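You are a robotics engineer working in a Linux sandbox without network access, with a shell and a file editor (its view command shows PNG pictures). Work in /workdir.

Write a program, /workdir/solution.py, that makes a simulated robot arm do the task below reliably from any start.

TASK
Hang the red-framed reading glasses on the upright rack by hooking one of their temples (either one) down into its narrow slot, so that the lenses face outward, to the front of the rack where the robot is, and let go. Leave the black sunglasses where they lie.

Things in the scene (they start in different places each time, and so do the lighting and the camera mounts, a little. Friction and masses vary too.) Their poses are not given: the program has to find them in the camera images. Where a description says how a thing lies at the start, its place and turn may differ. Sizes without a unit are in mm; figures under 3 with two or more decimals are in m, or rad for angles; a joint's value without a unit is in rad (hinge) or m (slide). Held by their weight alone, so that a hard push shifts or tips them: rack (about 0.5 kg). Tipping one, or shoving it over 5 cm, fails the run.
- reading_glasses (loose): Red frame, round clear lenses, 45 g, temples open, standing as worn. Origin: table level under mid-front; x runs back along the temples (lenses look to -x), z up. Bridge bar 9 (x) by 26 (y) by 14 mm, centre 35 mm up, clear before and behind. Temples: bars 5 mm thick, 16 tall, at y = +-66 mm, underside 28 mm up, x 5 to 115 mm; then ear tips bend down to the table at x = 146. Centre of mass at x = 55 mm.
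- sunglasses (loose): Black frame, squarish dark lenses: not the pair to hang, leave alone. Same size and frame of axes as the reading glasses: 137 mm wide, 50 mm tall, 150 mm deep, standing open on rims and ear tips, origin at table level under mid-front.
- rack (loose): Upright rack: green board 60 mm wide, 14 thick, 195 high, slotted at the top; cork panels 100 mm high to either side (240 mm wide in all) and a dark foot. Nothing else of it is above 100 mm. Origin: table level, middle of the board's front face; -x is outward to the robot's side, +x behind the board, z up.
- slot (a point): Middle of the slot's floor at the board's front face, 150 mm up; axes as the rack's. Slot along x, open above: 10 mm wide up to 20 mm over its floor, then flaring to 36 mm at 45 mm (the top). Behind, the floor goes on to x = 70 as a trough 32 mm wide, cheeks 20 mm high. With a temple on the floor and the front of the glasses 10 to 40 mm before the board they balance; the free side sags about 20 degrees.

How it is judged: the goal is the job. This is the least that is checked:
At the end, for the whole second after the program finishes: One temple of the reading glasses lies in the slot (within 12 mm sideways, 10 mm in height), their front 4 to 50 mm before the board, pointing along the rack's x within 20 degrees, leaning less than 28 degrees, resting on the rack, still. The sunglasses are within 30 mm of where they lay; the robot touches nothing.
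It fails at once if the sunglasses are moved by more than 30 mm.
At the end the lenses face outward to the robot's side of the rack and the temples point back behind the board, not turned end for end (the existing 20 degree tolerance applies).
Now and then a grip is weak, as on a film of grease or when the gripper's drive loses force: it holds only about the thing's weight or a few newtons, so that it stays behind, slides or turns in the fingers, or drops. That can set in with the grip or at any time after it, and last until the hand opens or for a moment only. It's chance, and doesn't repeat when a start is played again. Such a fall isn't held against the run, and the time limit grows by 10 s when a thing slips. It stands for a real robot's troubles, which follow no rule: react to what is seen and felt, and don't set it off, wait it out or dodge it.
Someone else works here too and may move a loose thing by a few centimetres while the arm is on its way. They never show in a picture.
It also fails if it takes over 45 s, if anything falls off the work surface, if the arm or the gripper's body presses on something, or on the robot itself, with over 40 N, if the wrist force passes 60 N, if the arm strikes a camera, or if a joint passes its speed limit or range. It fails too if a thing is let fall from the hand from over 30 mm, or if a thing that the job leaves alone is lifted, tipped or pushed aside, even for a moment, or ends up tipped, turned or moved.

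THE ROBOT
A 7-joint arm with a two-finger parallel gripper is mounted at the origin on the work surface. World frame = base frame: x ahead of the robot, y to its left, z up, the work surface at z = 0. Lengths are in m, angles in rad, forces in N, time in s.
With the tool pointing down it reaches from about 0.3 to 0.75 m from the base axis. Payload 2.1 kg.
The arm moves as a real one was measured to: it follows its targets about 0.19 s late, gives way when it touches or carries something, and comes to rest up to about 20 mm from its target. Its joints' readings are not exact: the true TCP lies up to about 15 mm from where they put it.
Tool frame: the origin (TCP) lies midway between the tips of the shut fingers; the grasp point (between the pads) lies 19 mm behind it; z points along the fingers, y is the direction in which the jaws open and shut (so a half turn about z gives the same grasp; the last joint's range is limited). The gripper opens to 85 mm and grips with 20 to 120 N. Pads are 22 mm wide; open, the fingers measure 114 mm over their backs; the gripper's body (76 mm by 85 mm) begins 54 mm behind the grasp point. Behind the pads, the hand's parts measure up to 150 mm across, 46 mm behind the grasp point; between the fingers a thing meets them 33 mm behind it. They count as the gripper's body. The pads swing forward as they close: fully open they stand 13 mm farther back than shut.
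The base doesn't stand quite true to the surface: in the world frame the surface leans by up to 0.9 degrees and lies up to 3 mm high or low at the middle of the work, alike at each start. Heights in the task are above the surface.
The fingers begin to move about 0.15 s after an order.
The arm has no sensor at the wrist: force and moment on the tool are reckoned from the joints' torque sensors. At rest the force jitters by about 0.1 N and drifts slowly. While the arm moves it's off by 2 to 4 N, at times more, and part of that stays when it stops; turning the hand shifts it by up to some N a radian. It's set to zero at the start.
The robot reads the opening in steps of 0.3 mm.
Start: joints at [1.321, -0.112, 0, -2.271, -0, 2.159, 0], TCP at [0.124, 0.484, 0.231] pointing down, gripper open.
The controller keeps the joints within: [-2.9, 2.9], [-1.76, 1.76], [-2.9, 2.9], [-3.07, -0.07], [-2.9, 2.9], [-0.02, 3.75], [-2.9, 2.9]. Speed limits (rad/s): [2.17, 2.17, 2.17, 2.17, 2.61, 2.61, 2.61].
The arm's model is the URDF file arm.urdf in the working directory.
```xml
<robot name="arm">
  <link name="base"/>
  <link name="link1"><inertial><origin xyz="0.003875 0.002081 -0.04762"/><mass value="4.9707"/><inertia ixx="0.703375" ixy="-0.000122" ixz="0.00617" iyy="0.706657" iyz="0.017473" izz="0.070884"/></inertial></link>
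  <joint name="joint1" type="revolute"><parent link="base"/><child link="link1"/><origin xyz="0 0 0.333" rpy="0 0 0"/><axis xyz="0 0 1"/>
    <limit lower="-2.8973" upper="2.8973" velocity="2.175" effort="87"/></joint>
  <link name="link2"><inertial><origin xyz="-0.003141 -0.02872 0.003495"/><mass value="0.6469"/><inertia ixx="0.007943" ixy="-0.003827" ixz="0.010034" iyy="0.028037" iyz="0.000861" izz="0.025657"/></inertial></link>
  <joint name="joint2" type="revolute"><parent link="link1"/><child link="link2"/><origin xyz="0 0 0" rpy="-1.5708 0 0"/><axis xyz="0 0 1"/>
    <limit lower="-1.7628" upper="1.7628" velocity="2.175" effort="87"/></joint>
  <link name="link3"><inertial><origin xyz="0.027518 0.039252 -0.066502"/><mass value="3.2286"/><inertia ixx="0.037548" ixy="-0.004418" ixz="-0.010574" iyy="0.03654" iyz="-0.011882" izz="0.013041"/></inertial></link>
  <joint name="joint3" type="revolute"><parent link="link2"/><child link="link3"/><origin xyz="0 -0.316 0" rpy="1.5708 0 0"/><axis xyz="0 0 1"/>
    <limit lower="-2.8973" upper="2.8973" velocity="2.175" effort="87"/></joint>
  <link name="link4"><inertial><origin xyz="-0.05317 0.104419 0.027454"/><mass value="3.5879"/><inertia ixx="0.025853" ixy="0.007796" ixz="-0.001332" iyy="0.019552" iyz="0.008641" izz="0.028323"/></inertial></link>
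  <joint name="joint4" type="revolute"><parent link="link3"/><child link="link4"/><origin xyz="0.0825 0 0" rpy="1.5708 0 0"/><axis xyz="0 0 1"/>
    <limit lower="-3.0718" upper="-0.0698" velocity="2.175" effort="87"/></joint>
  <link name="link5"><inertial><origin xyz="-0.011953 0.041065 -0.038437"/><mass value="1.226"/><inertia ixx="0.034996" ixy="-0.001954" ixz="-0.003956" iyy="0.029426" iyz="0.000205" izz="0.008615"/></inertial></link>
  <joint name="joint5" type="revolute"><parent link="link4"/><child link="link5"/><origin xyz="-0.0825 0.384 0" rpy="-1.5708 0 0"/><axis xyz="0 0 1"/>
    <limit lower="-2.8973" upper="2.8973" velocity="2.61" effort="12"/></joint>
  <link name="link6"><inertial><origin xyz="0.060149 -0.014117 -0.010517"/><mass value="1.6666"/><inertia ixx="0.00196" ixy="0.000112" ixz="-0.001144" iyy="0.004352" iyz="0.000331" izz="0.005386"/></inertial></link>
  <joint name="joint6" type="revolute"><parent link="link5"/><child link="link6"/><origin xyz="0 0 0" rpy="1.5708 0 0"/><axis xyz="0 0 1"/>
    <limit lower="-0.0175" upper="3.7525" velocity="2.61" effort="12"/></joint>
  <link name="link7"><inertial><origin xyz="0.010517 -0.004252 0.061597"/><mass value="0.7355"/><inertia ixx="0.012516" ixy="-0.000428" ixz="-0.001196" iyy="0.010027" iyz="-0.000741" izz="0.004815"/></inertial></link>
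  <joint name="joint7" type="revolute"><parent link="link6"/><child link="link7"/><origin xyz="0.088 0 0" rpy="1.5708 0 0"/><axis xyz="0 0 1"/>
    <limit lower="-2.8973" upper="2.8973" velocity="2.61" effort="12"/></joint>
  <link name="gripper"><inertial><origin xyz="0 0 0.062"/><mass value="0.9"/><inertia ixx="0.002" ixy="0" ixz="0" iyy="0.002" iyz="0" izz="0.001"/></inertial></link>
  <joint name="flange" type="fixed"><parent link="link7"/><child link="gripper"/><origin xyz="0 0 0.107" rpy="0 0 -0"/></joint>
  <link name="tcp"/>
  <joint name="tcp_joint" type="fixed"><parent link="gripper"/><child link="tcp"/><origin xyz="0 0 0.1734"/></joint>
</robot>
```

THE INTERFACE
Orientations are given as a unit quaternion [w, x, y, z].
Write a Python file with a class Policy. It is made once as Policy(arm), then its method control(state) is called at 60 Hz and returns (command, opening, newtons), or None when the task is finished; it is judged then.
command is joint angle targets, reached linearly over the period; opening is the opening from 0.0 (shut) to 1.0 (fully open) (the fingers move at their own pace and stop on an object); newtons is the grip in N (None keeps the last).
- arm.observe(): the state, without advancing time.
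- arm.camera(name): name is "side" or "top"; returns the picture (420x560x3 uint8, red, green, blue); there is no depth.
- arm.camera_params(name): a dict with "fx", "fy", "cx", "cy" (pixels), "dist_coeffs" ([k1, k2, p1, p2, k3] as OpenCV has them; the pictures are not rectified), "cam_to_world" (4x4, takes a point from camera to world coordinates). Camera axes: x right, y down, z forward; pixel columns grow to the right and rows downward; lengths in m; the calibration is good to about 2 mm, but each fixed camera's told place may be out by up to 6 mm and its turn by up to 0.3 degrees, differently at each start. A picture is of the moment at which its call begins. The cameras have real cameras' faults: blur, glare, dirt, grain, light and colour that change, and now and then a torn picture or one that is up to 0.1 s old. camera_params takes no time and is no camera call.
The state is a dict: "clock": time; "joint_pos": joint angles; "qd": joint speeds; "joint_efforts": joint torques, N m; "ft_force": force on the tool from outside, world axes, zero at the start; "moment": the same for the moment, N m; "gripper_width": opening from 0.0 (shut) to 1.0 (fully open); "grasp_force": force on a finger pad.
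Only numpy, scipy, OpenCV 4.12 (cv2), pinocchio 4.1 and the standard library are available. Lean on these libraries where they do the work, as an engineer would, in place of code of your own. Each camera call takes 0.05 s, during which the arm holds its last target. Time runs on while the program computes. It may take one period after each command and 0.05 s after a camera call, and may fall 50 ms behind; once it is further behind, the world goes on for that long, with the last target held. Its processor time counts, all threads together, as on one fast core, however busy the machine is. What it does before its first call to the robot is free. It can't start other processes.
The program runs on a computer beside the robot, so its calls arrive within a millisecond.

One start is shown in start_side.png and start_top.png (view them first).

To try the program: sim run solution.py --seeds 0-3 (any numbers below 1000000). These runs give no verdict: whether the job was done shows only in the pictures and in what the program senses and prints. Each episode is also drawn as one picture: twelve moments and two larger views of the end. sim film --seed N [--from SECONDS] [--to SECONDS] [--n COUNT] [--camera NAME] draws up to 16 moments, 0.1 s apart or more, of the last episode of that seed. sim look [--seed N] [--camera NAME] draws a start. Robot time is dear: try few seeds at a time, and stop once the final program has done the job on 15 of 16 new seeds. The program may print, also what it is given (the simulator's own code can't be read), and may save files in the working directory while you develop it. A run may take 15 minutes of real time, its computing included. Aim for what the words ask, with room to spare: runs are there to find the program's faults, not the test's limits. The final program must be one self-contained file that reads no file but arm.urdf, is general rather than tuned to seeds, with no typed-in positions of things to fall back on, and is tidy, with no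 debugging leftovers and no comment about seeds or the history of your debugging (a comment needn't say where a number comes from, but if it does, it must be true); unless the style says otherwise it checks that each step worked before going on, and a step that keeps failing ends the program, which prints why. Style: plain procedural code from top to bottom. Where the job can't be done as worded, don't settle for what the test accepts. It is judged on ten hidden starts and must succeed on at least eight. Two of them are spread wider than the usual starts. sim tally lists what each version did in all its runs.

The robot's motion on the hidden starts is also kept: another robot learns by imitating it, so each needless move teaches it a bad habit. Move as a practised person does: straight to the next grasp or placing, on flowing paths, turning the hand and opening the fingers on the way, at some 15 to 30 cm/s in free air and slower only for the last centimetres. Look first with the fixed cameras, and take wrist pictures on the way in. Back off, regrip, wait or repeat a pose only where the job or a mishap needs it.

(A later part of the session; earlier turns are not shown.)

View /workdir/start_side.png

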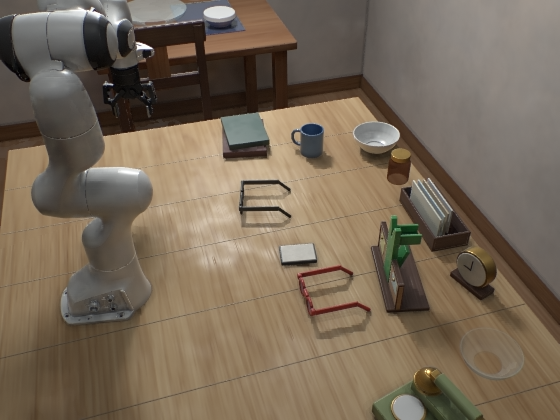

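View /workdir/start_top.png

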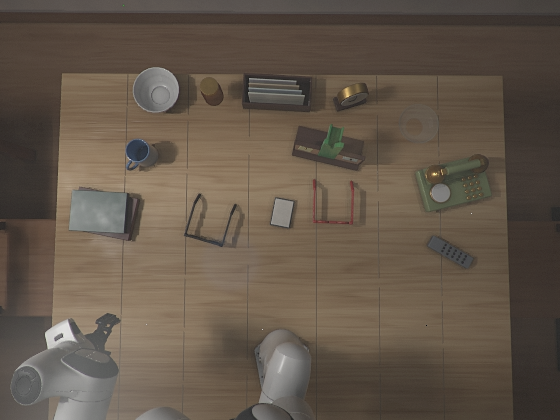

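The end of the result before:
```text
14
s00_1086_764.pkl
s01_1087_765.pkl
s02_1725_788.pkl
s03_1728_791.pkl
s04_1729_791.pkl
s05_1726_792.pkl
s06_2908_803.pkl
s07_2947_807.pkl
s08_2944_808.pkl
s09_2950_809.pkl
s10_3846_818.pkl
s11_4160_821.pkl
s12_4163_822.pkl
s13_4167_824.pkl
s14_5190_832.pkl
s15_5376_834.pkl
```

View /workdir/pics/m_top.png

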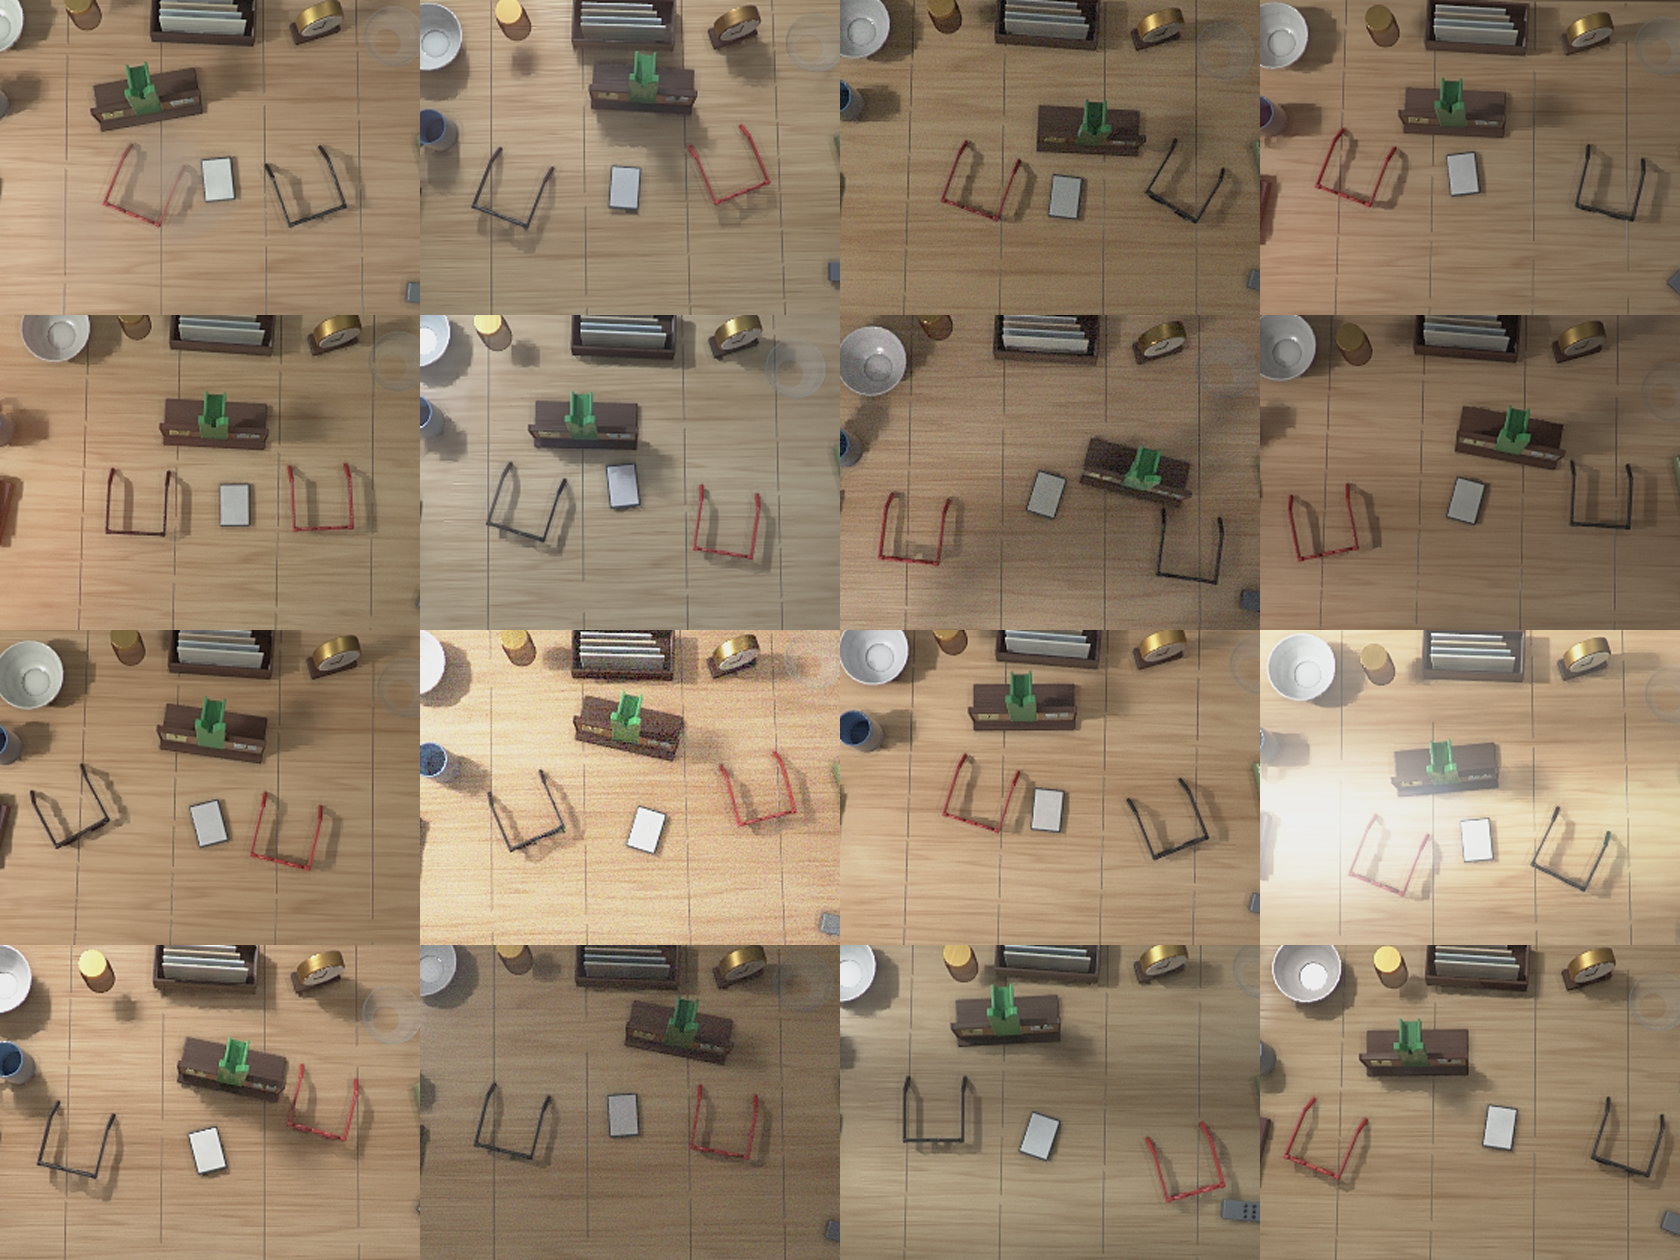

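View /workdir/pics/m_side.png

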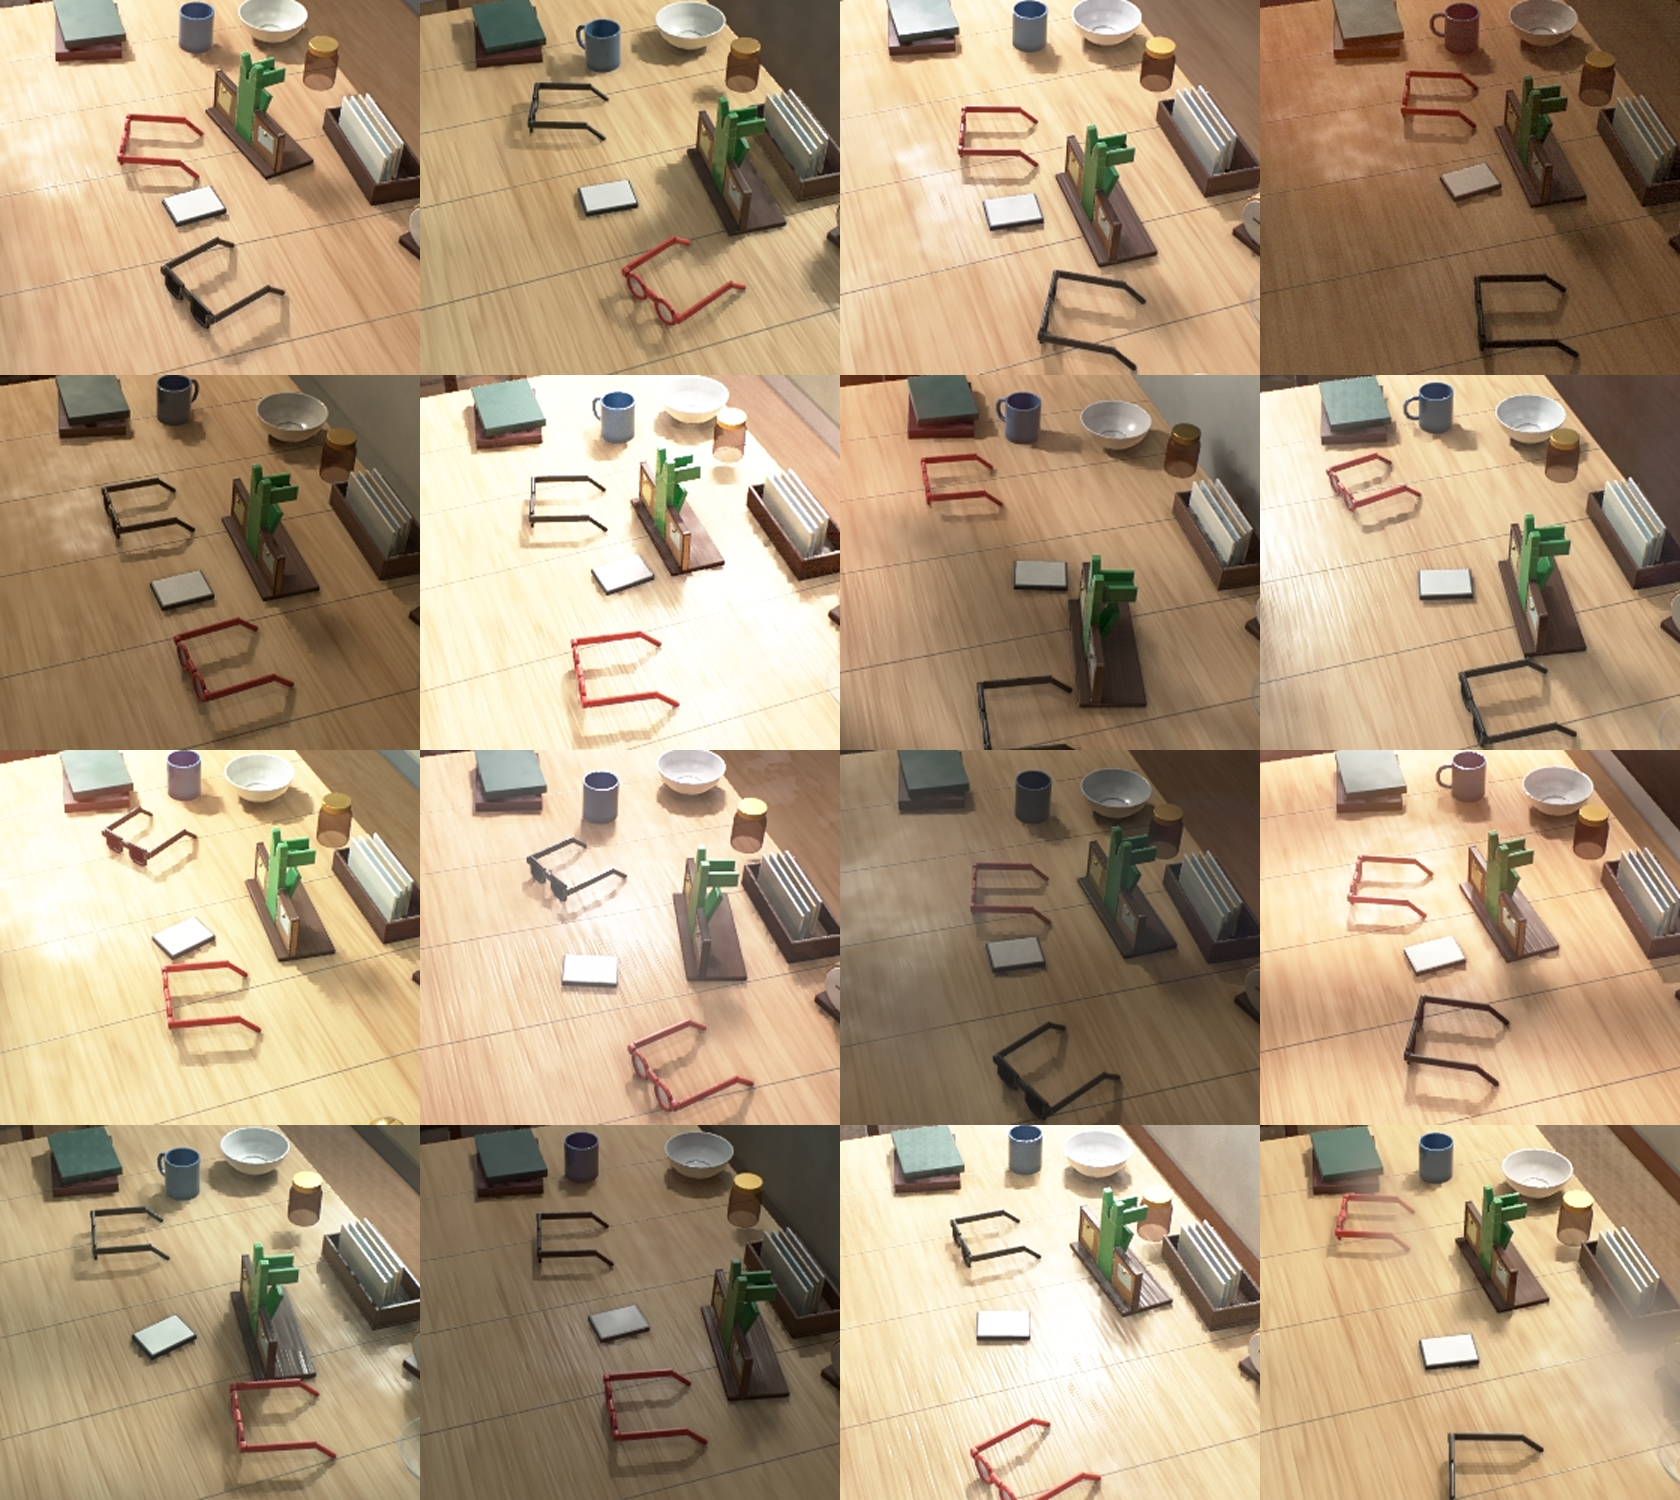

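```bash
cd /workdir; cat > zoom.py <<'E'
import pickle,glob,cv2,numpy as np
fs=sorted(glob.glob('data/s*.pkl'))
def crop(i,cam,cx,cy,h=55,f=5):
    d=pickle.load(open(fs[i],'rb')); im=np.mean(d['im'][cam],0).astype(np.uint8)[cy-h:cy+h,cx-h:cx+h,::-1]
    return cv2.resize(im,(550,550),interpolation=cv2.INTER_CUBIC)
a=[crop(0,'side',352,195),crop(7,'side',368,255),crop(9,'side',372,228),crop(1,'side',355,305,50),crop(0,'top',238,140,40),crop(10,'top',262,125,40)]
cv2.imwrite('pics/z.png',np.vstack([np.hstack(a[:3]),np.hstack(a[3:])]))
E
python3 zoom.py
```

View /workdir/pics/z.png

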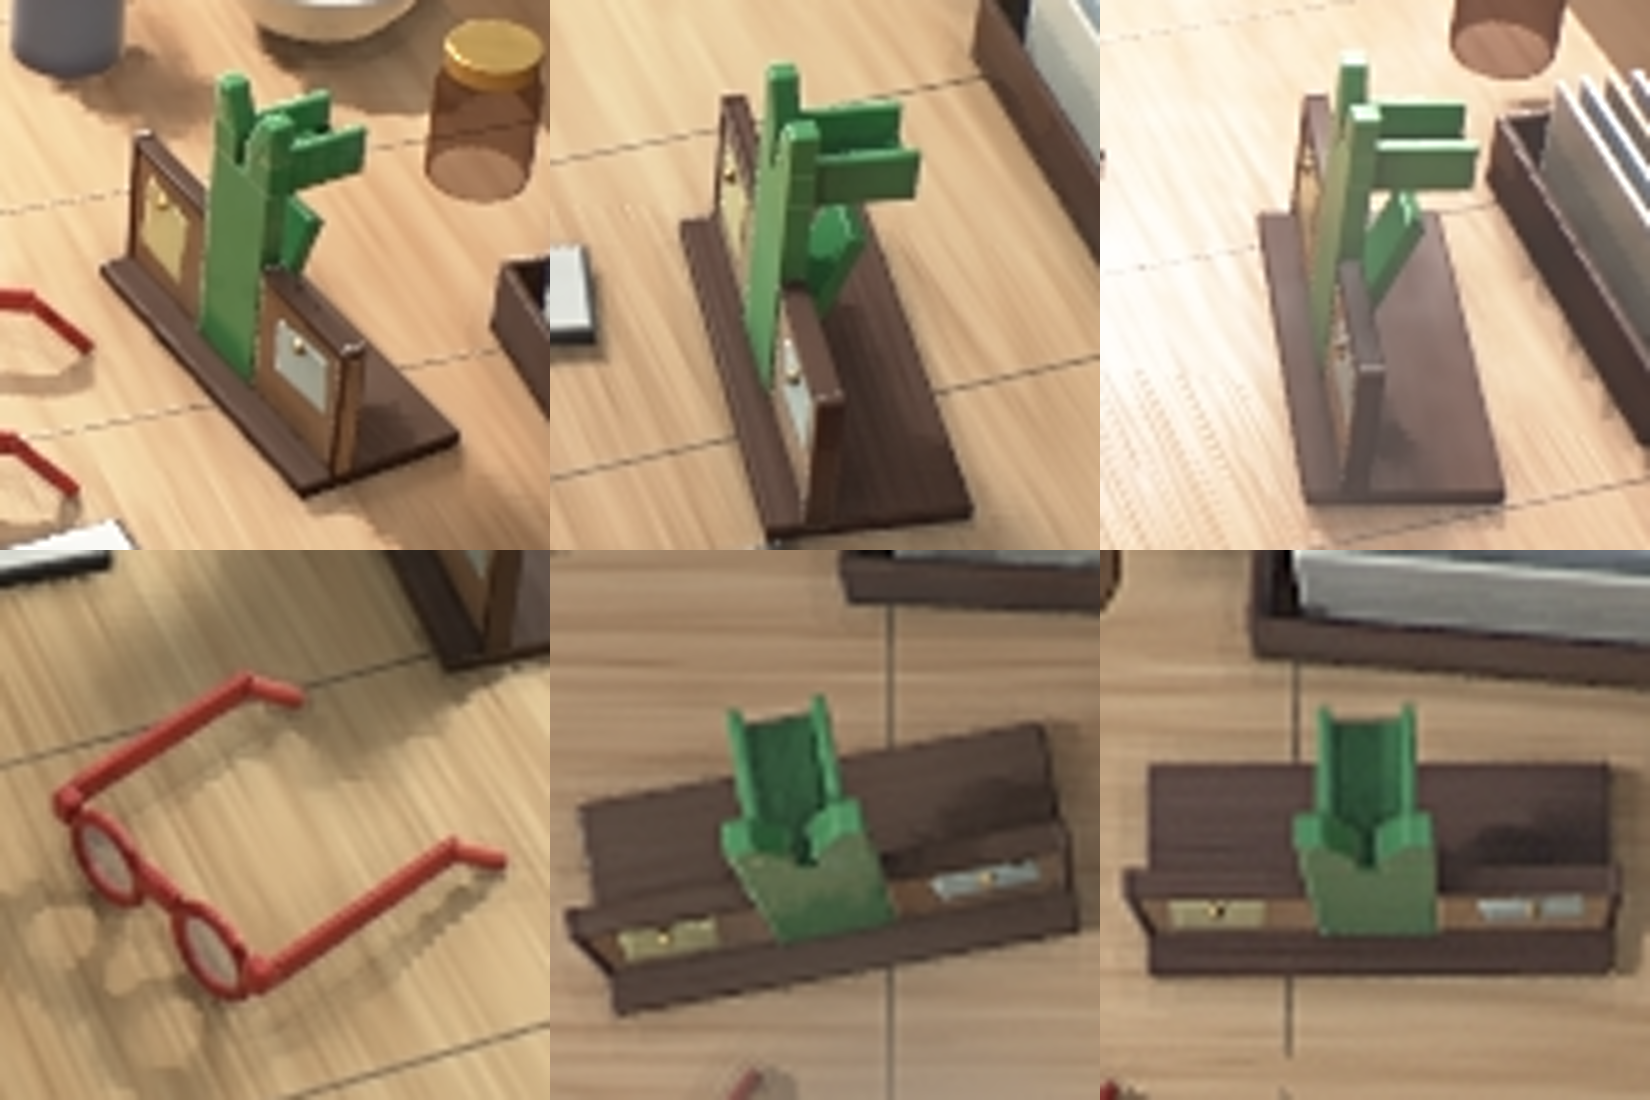

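```bash
cd /workdir; cat > mont2.py <<'E'
import pickle,glob,cv2,numpy as np
fs=sorted(glob.glob('data/s*.pkl'))
rows=[]
for cam,box in(('top',(110,70,460,290)),('side',(170,120,520,400))):
    ims=[]
    for f in fs:
        d=pickle.load(open(f,'rb')); im=d['im'][cam][0][box[1]:box[3],box[0]:box[2]].astype(np.float32)
        F=im@np.float32([.6,-1,.4]); F=cv2.GaussianBlur(F,(0,0),.7)
        ims.append(np.clip(128+2.5*F,0,255).astype(np.uint8))
    rows.append(np.vstack([np.hstack(ims[i:i+4]) for i in range(0,16,4)]))
cv2.imwrite('pics/m.png',np.vstack(rows))
E
python3 mont2.py
```

View /workdir/pics/m.png

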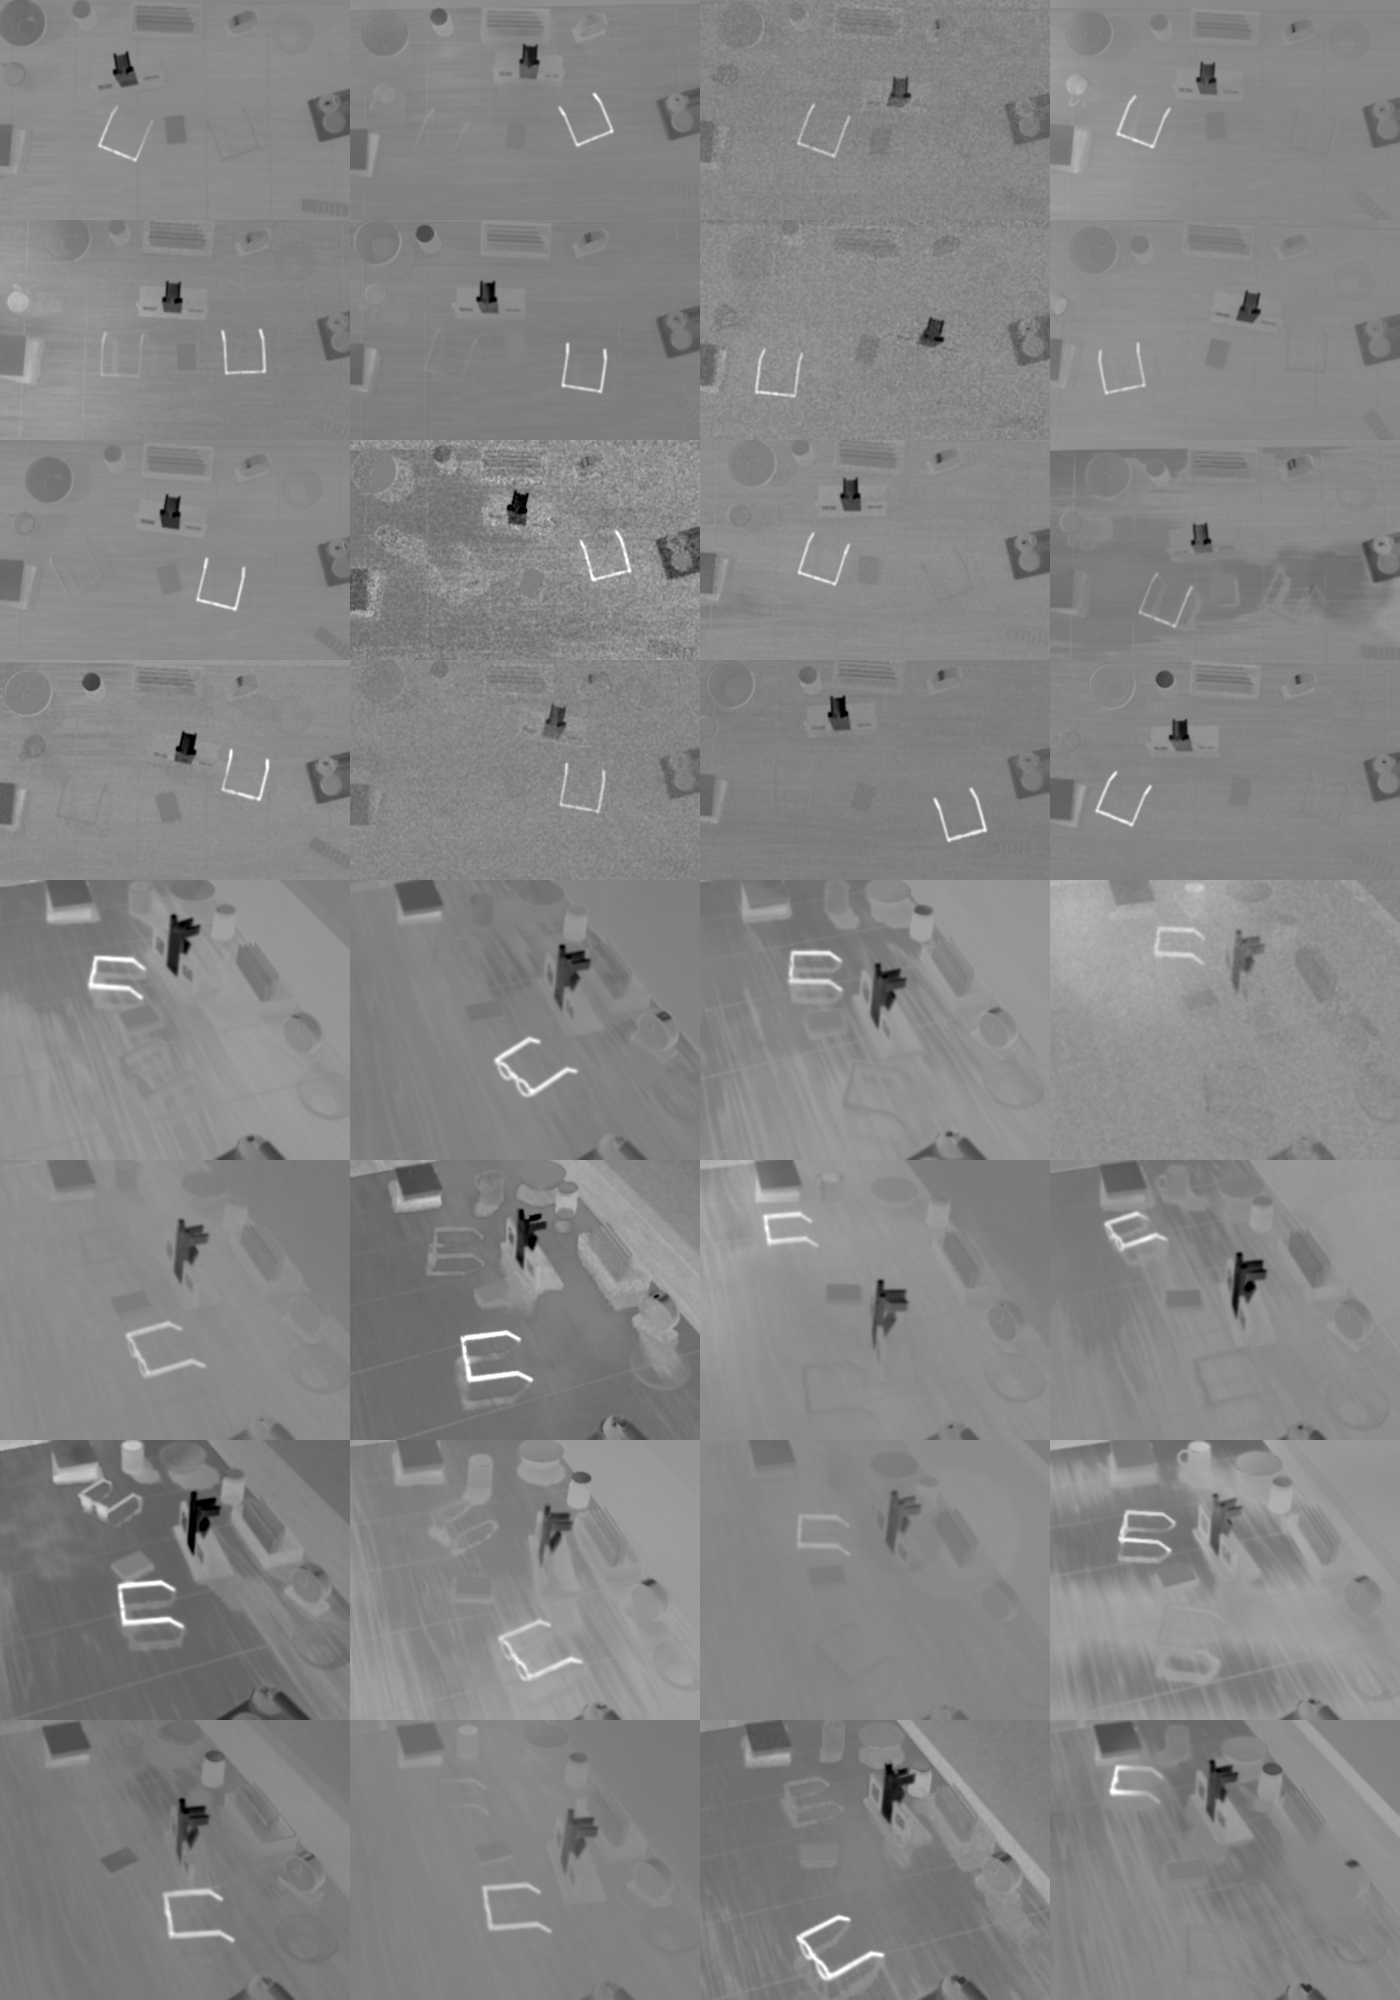

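```bash
cd /workdir; cat > vis.py <<'E'
import itertools

import cv2
import numpy as np
import pinocchio as pin

cv2.setNumThreads(1)

CAMERAS = ("side", "top")
# Colour weights under which a part stands out bright against wood, grey and shadow.
RED, GREEN, DARK = 0, 1, 2
COLOURS = np.float32([[0.6, -1.0, 0.4], [-0.6, 1.0, -0.4], [-0.15, -0.1, -0.05]])


def pose(xyz=(0, 0, 0), roll=0.0, pitch=0.0, yaw=0.0):
    return pin.SE3(pin.rpy.rpyToMatrix(roll, pitch, yaw), np.array(xyz, float))


def box(x, y, z):
    """Corners (m) of a box given by its extents (mm)."""
    return np.array(list(itertools.product(x, y, z))) / 1000


def glasses_shape(ry=37.,rz=24.,ro=24.,ri=18.,rx=3.,hx=(-5,6),hy=(59,69),hz=(29,43),tip=(146,1,7),knee=(113,30,43)):
    parts = [(RED, box((-4.5, 4.5), (-13, 13), (28, 42)))]
    for s in (-1, 1):
        across = (s * 63.5, s * 68.5)
        parts.append((RED, box((5, 115), across, (28, 44))))
        parts.append((RED, box(hx, (s * hy[0], s * hy[1]), hz)))
        parts.append((RED, np.vstack([box([knee[0]], across, knee[1:]), box([tip[0]], across, tip[1:])])))
        angles = np.linspace(0, 2 * np.pi, 11)
        spokes = [np.vstack([box((-rx, rx), [s * ry + r * np.cos(a)], [rz + r * np.sin(a)]) for r in (ri, ro)])
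                  for a in angles]
        parts += [(RED, np.vstack(pair)) for pair in zip(spokes, spokes[1:])]
    return parts


def rack_shape(fx=(-20,65),fy=120,fz=10,cw=21,cz=143,px=(1,13),top=195,py=120):
    parts = [(DARK, box(fx, (-fy, fy), (0, fz))),
             (GREEN, box((0, 14), (-30, 30), (100, 150))),
             (GREEN, box((14, 70), (-cw, cw), (cz, 150))),
             (None, box((0, 14), (-30, 30), (fz, 100))),
             (None, box(px, (-py, py), (fz, 100))),
             (None, np.vstack([box((14, 22), (-16, 16), [40]), box((14, 50), (-16, 16), (95, 115))]))]
    for s in (-1, 1):
        parts.append((GREEN, box((14, 70), (s * 16, s * cw), (150, 170))))
        parts.append((GREEN, np.vstack([box((0, 14), (s * 5, s * 30), (150, 170)),
                                        box((0, 14), (s * 18, s * 30), [top])])))
    return parts


def project(camera, points):
    """Pixels of world points, and the pixels' derivatives by the points."""
    to_camera = camera["pose"].inverse()
    pixels, jacobian = cv2.projectPoints(points, pin.log3(to_camera.rotation), to_camera.translation,
                                         camera["matrix"], camera["distortion"])
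    return pixels[:, 0], jacobian[:, 3:6].reshape(-1, 2, 3) @ to_camera.rotation


def placed(where, points):
    return points @ where.rotation.T + where.translation


def outline(shape, where, camera):
    """Points on the silhouette of a shape (in its own frame), their outward normals in the picture, their colours."""
    corners = np.vstack([part for _, part in shape])
    pixels = project(camera, placed(where, corners))[0]
    first = np.cumsum([0] + [len(part) for _, part in shape])
    hulls = [a + cv2.convexHull(np.float32(pixels[a:b]), returnPoints=False).ravel()
             for a, b in zip(first, first[1:])]
    sides = [len(hull) for hull in hulls]
    tail, head = np.concatenate(hulls), np.concatenate([np.append(hull[1:], hull[0]) for hull in hulls])
    colour = np.repeat([-1 if c is None else c for c, _ in shape], sides)
    along = pixels[head] - pixels[tail]
    length = np.linalg.norm(along, axis=1)
    normal = along[:, ::-1] * (1, -1) / length[:, None]
    count = np.round(length / 1.8).astype(int) * (colour >= 0)
    edge = np.repeat(np.arange(len(count)), count)
    share = ((np.arange(len(edge)) - (np.cumsum(count) - count)[edge] + 0.5) / count[edge])[:, None]
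    free = np.ones(len(edge), bool)
    for gap in (0.3, 1.5):
        beside = pixels[tail[edge]] + share * along[edge] + gap * normal[edge]
        depth = beside @ normal.T - np.sum(pixels[tail] * normal, axis=1)
        free &= np.maximum.reduceat(depth, np.cumsum(sides) - sides, axis=1).min(axis=1) > 0
    points = corners[tail[edge]] * (1 - share) + corners[head[edge]] * share
    return points[free], normal[edge][free], colour[edge][free]


def gradients(picture):
    """Gradient image (two channels) of each colour."""
    smooth = cv2.GaussianBlur(picture.astype(np.float32), (5, 5), 0.6)
    planes = cv2.split(cv2.transform(smooth, COLOURS))
    return [cv2.merge([cv2.Scharr(p, -1, 1, 0, scale=1 / 32), cv2.Scharr(p, -1, 0, 1, scale=1 / 32)]) for p in planes]


def edge_strength(grads, pixels, normal, colour):
    """How steeply each point's colour falls off outward, at several pixels (points x tries x 2) per point."""
    strength = np.zeros(pixels.shape[:2], np.float32)
    for c in np.unique(colour):
        mine = colour == c
        g = cv2.remap(grads[c], np.float32(pixels[mine]), None, cv2.INTER_LINEAR)
        strength[mine] = -(g[..., 0] * normal[mine, :1] + g[..., 1] * normal[mine, 1:])
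    return strength


def best_shift(grads, pixels, normal, colour, reach):
    """The whole-pixel shift that lays an outline on the strongest edges, and their mean strength."""
    shifts = np.mgrid[-reach:reach + 1, -reach:reach + 1].reshape(2, -1).T
    strength = edge_strength(grads, pixels[::2, None] + shifts, normal[::2], colour[::2])
    score = np.mean(np.sign(strength) * np.sqrt(np.abs(strength)), axis=0)
    return shifts[score.argmax()], score.max()


STEPS = np.arange(-2.5, 2.51, 0.5)


def find_edges(grads, pixels, normal, colour):
    """Distance along each normal to the nearest strong edge, and that edge's strength (zero if there is none)."""
    strength = edge_strength(grads, pixels[:, None] + STEPS[:, None] * normal[:, None], normal, colour)
    best = np.argmax(strength * np.exp(-0.5 * (STEPS / 2.5) ** 2), axis=1)
    peak = np.clip(best, 1, len(STEPS) - 2)
    before, at, after = (strength[np.arange(len(peak)), peak + k] for k in (-1, 0, 1))
    bend = before - 2 * at + after
    offset = STEPS[peak] + 0.5 * np.clip(0.5 * (before - after) / np.minimum(bend, -1e-6), -1, 1)
    return offset, np.where((best == peak) & (bend < 0), np.maximum(at, 0), 0)


def fit(shape, guess, views, spread, slack, reach, dbg=None):
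    """Fit a shape's pose to the edges in some pictures."""
    prior = 1 / np.concatenate([spread, np.full(3 * len(views), slack)]) ** 2
    state, where = np.zeros(len(prior)), guess
    for step in range(6):
        if step in (0, 2):
            outlines = [outline(shape, where, view["camera"]) for view in views]
        hessian, slope, found = np.diag(prior), -prior * state, []
        for i, (view, (points, normal, colour)) in enumerate(zip(views, outlines)):
            moved = slice(6 + 3 * i, 9 + 3 * i)
            pixels, by_point = project(view["camera"], placed(where, points) - state[moved])
            shift = best_shift(view["grads"], pixels, normal, colour, reach)[0] if step == 0 else np.zeros(2)
            offset, strength = find_edges(view["grads"], pixels + shift, normal, colour)
            weight = np.zeros(len(points))
            for c in np.unique(colour):
                full = max(np.percentile(strength[colour == c], 70), 1.0)
                weight[colour == c] = np.clip(strength[colour == c] / full, 0, 1) ** 2
            weight /= 1 + (offset / (1.5 if step < 2 else 0.7)) ** 2
            pull = np.einsum("ni,nij->nj", normal, by_point)
            rows = np.zeros((len(points), len(prior)))
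            rows[:, :3], rows[:, moved] = pull, -pull
            rows[:, 3:6] = np.cross(points @ where.rotation.T, pull)
            hessian += rows.T @ (rows * weight[:, None])
            slope += rows.T @ (weight * (offset + normal @ shift))
            found.append((np.mean(strength*(abs(offset)<1)),np.mean(weight)))
            if dbg is not None and step==5: dbg.append((pixels,weight,offset,strength))
        state += np.linalg.solve(hessian, slope)
        where = pin.SE3(pin.exp3(state[3:6]) @ guess.rotation, guess.translation + state[:3])
    return where, state[6:].reshape(-1, 3), found, np.linalg.inv(hessian)[:6,:6]


CELL = 0.004
GRID_X, GRID_Y = np.arange(0.15, 0.95, CELL), np.arange(-0.52, 0.52, CELL)


def plan_view(view, colour, height, size):
    """How much each cell of a level plane stands out in a colour from its surroundings."""
    knots = np.stack(np.meshgrid(GRID_X[4::8], GRID_Y[4::8], [height], indexing="ij"), -1)[:, :, 0]
    pixels = project(view["camera"], knots.reshape(-1, 3) - (CELL / 2, CELL / 2, 0))[0].reshape(*knots.shape[:2], 2)
    pixels = cv2.resize(np.float32(pixels), None, fx=8, fy=8)
    plane = cv2.GaussianBlur(view["picture"].astype(np.float32) @ COLOURS[colour], (0, 0), 1.0)
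    plane = cv2.remap(plane, pixels, None, cv2.INTER_LINEAR, borderMode=cv2.BORDER_REPLICATE)
    plane = np.maximum(plane - cv2.blur(plane, (size, size)), 0)
    return np.minimum(plane / max(np.percentile(plane, 99.8), 3.0), 1)


def search_rack(views):
    maps = [cv2.GaussianBlur(plan_view(view, GREEN, 0.165, 31), (0, 0), 4) for view in views]
    i, j = np.unravel_index(np.prod(maps, axis=0).argmax(), maps[0].shape)
    best = None
    for yaw in np.radians(np.arange(-42, 43, 7)):
        guess = pose((GRID_X[i], GRID_Y[j], 0), yaw=yaw) * pose((-0.022, 0, 0))
        score = 0
        for view in views:
            points, normal, colour = outline(RACK, guess, view["camera"])
            score += best_shift(view["grads"], project(view["camera"], placed(guess, points))[0], normal, colour, 9)[1]
        if best is None or score > best[0]:
            best = score, guess
    return best[1]


def search_glasses(views):
    plane = sum(plan_view(view, RED, 0.036, 9) for view in views)
    frame = np.array([[0.14, 0.066, 0], [0, 0.066, 0], [0, -0.066, 0], [0.14, -0.066, 0]]) - (0.06, 0, 0)
    best = None
    for yaw in np.radians(np.arange(0, 360, 6)):
        stencil = np.zeros((57, 57), np.float32)
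        cells = placed(pose(yaw=yaw), frame)[:, 1::-1] / CELL + 28
        cv2.polylines(stencil, [np.int32(cells * 16)], False, 1.0, 2, shift=4)
        _, score, _, (j, i) = cv2.minMaxLoc(cv2.filter2D(plane, -1, stencil / stencil.sum()))
        if best is None or score > best[0]:
            best = score, pose((GRID_X[i], GRID_Y[j], 0), yaw=yaw) * pose((-0.06, 0, 0))
    return best[1]

RACK, GLASSES = rack_shape(), glasses_shape()

def mkcam(p):
    return {"pose": pin.SE3(np.array(p["cam_to_world"])), "distortion": np.array(p["dist_coeffs"], float),
            "matrix": np.array([[p["fx"], 0, p["cx"]], [0, p["fy"], p["cy"]], [0, 0, 1]])}
E
cat > t1.py <<'E'
from vis import *
import pickle,glob,time
np.set_printoptions(precision=1,suppress=True,linewidth=200)
def draw(view,dbg,h=48,S=400):
    px,w=dbg[:2]; c=np.int32((px.min(0)+px.max(0))/2); f=S/(2*h)
    M=np.float32([[f,0,S/2-f*c[0]],[0,f,S/2-f*c[1]]])
    im=cv2.warpAffine(view['picture'][...,::-1].copy(),M,(S,S),flags=cv2.INTER_CUBIC)
    for p,ww in zip(px,w): cv2.circle(im,tuple(np.int32((p*f+M[:,2])*16)),18,(255,255,0) if ww>.3 else (255,0,255),-1,cv2.LINE_AA,4)
    return im
def pr(T): return np.r_[T.translation*1000,np.degrees(pin.rpy.matrixToRpy(T.rotation))]
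if __name__=='__main__':
  ims=[];res=[]
  for f in sorted(glob.glob('data/s*.pkl')):
    d=pickle.load(open(f,'rb'))
    t=[time.process_time()]
    views=[dict(camera=mkcam(d['p'][n]),picture=d['im'][n][0],grads=gradients(d['im'][n][0])) for n in CAMERAS];t.append(time.process_time())
    r0=search_rack(views);t.append(time.process_time()); db=[]
    r,sh,q,_=fit(RACK,r0,views,[.03,.03,.005,.01,.01,.2],.005,9,db);t.append(time.process_time())
    for v,s in zip(views,sh): v['camera']['pose'].translation+=s
    g0=search_glasses(views);t.append(time.process_time())
    g,sh2,q2,_=fit(GLASSES,g0,views,[.03,.03,.005,.01,.01,.2],.002,5,db);t.append(time.process_time())
    print(f[5:8],pr(r),(pr(r)-pr(r0))[[0,1,5]],sh.ravel()*1e3,np.ravel(q),'\n    ',pr(g),(pr(g)-pr(g0))[[0,1,5]],sh2.ravel()*1e3,np.ravel(q2),np.diff(t)*1e3)
    ims.append(np.hstack([draw(views[i%2],db[i],(52,44,48,32)[i]) for i in range(4)]))
    res.append((d,[v['camera']['pose'].homogeneous for v in views],r.homogeneous,g.homogeneous))
  pickle.dump(res,open('fits.pkl','wb'))
  cv2.imwrite('pics/z.png',np.vstack([ims[i] for i in (0,1,7,9)]))
E
OMP_NUM_THREADS=1 python3 t1.py
```

View /workdir/pics/z.png

```text
s00 [679.6 145.2  -2.2  -0.4   0.2  10.1] [-4.6 -0.1  3.1] [ 3.3 -0.5  3.5 -3.2  0.5 -1.4] [11.2  0.6  8.   0.5] 
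     [446.7 185.7  -0.9  -0.3   0.1 -22.3] [-0.4 -2.7  1.7] [ 0.6 -0.2  0.2 -0.6  0.2 -0.1] [12.8  0.6  9.2  0.6] [  33.5  126.1   28.2 1108.6   49.2]
s01 [710.8 -15.7  -2.6  -0.3   0.1  -4.7] [-9.4 -2.4  2.3] [-2.7  6.6  4.   3.  -6.5 -1.4] [6.6 0.5 7.2 0.5] 
     [ 492.5 -238.    -0.     0.1    0.4   20.4] [-2.7  2.4 -3.6] [ 0.1 -0.8  0.1 -0.1  0.8 -0.1] [10.6  0.6 13.1  0.7] [  62.3  140.9   43.  1243.    52. ]
s02 [615.6 -75.   -0.2  -0.4  -0.2  -1.8] [-8.4 -3.  -1.8] [-0.3 -3.6  1.2  0.6  3.7 -1. ] [7.9 0.5 5.9 0.6] 
     [458.7 195.6  -1.1  -0.3  -0.3 -18.7] [ 1.8  1.1 -0.7] [ 0.8  0.2  0.5 -0.9 -0.2 -0.3] [10.4  0.5  9.1  0.6] [  31.1  151.2   29.1 1188.9   31. ]
s03 [657.   70.8  -1.2  -0.5   0.3  -2. ] [-11.   -1.2  -2. ] [ 0.2 -0.9  0.8  0.1  0.9  0.3] [4.2 0.5 6.2 0.5] 
     [488.9 322.5  -1.9  -0.3   0.1 -19.4] [-0.1  4.  -1.4] [ 1.4 -0.3  0.1 -1.4  0.3  0.2] [ 5.3  0.7 11.4  0.7] [  25.   126.5   40.  1162.4   62.5]
s04 [639.6  30.5  -2.6  -0.5   0.   -1.8] [-4.4 -1.5 -1.8] [-1.  -0.6  3.6  1.1  0.6 -1. ] [5.6 0.5 7.7 0.5] 
     [ 435.8 -222.4    1.    -0.4    0.3    3.5] [ 1.8 -2.4  3.5] [-0.  -0.8  0.2  0.   0.8 -0.4] [ 6.1  0.6 11.7  0.6] [ 42.3 158.4  40.8 910.6  44. ]
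s05 [647.2 114.9  -2.   -0.6  -0.1  -1.9] [-0.8  2.9 -1.9] [-1.4 -4.1  3.2  1.4  4.  -1.2] [8.5 0.4 7.1 0.6] 
     [ 380.9 -193.4   -1.2    0.3   -0.    -9.7] [ 1.6 -1.9  2.3] [ 0.2  0.3  0.4 -0.2 -0.3 -0.2] [18.8  0.5 13.2  0.7] [  27.6   85.4   23.2 1016.    51.2]
s06 [ 552.  -179.1    2.    -0.7   -0.4  -13.9] [-12.7  -0.4   0.1] [-3.4 -2.6  0.3  3.8  2.6 -2.3] [4.5 0.5 4.8 0.5] 
     [377.9 326.7   0.1  -0.4   0.3  -5.8] [-0.5  0.4  0.2] [-0.5 -0.3 -0.2  0.5  0.3  0.2] [ 8.3  0.6 11.8  0.7] [  28.3  162.8   40.8 1143.1   54.4]
s07 [623.9 -83.6  -1.8  -0.5   0.2  -9.2] [-4.3 -2.3 -2.2] [ 0.6  1.6  3.1 -0.4 -1.6 -1.3] [7.7 0.6 6.3 0.6] 
     [380.5 316.3  -2.9  -0.2   0.2  12.9] [1.2 0.7 0.9] [-0.   0.5  0.8  0.  -0.5 -0.4] [9.1 0.6 9.2 0.7] [  36.1  185.    50.  1120.    26.7]
s08 [667.8  39.1  -0.7  -0.5  -0.   -6.6] [-4.4 -3.6  0.4] [ 1.3 -3.   1.3 -1.1  3.1 -0.6] [9.3 0.6 8.  0.6] 
     [ 408.2 -121.5    0.8   -0.     0.5  -12.2] [ 0.8 -2.  -0.2] [ 0.3 -0.4  0.1 -0.3  0.4 -0.2] [16.3  0.6 14.1  0.7] [ 32.3 109.5  31.1 906.5  27. ]
s09 [691.1  23.8  -2.2  -0.3   0.  -14. ] [-9.6  2.5 -0. ] [ 6.3 -3.2  3.4 -6.1  3.1 -1.2] [ 6.9  0.5 11.5  0.5] 
     [ 502.6 -296.1   -0.7   -0.1    0.2   12.6] [-0.7  0.4  0.6] [-1.2 -0.2  0.1  1.2  0.2  0.1] [ 6.2  0.5 15.8  0.6] [ 21.2 110.2  26.  955.1  35.4]
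s10 [705.1  74.7   1.6  -0.3   0.2   2.2] [-2.9 -5.3  2.2] [ 1.3 -3.2 -1.9 -1.2  3.3  0.3] [4.  0.5 8.4 0.5] 
     [464.  191.1   2.   -0.2   0.  -16.4] [-0.9 -3.5  1.6] [ 0.7 -0.5 -0.3 -0.7  0.5 -0. ] [ 3.4  0.7 13.   0.6] [ 29.8 144.8  22.2 876.4  52.4]
s11 [589.8  85.2   1.6  -0.4   0.1   4.9] [-14.4  -4.1  -2.1] [-3.4 -1.3 -1.8  3.8  1.4  0.2] [6.5 0.5 6.  0.5] 
     [356.7 248.7  -0.5  -0.1   0.  -21.3] [-2.5 -3.7  2.7] [ 0.1 -0.1 -0.  -0.1  0.1  0.1] [11.7  0.5  6.7  0.6] [  39.2  171.4   53.4 1249.3   51.6]
s12 [620.5 -27.6  -1.7  -0.4  -0.  -10.4] [-8.1  3.1  3.6] [ 2.1 -5.1  4.1 -1.9  5.  -2.4] [5.7 0.3 8.  0.4] 
     [ 509.8 -227.2   -3.     0.2    0.2  -14.4] [ 2.5  4.3 -2.4] [-0.2  0.5  0.3  0.2 -0.5  0.2] [ 9.3  0.7 13.6  0.6] [ 30.9 178.9  40.5 981.4  45.4]
s13 [702.3 -88.1  -0.7  -0.2   0.4 -11.7] [-10.4   2.6   2.3] [ 4.6  0.4  1.8 -4.3 -0.4 -1.1] [4.7 0.5 5.7 0.5] 
     [ 454.  -181.7    1.3   -0.1    0.4  -11.1] [-1.3 -2.2  0.9] [-0.2 -0.3  0.1  0.2  0.3 -0.3] [ 6.9  0.7 10.9  0.7] [ 34.2 115.7  42.6 981.7  47.3]
s14 [709.2 112.7  -4.   -0.4   0.2   4.6] [ 1.   3.4 -2.4] [-1.3  0.9  6.4  1.2 -1.  -2.4] [9.1 0.5 7.3 0.5] 
     [ 353.8 -321.1    0.6    0.     0.2   16.7] [-3.1  1.4 -1.3] [ 0.1 -0.4  0.1 -0.1  0.4 -0.2] [12.4  0.5 15.8  0.8] [  32.9  148.1   37.5 1510.4   67.7]
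s15 [649.4 159.8  -1.3  -0.5   0.2   1.4] [-10.6  -0.2   1.4] [ 0.2  1.2  3.6  0.1 -1.2 -2.4] [7.5 0.5 6.8 0.6] 
     [410.5 394.6  -0.3  -0.3   0.  -20.9] [-0.7 -1.8  3.1] [ 0.6 -0.3 -0.3 -0.6  0.4  0.3] [ 7.3  0.5 14.3  0.8] [  40.2  140.1   46.8 1093.4   41.1]
```

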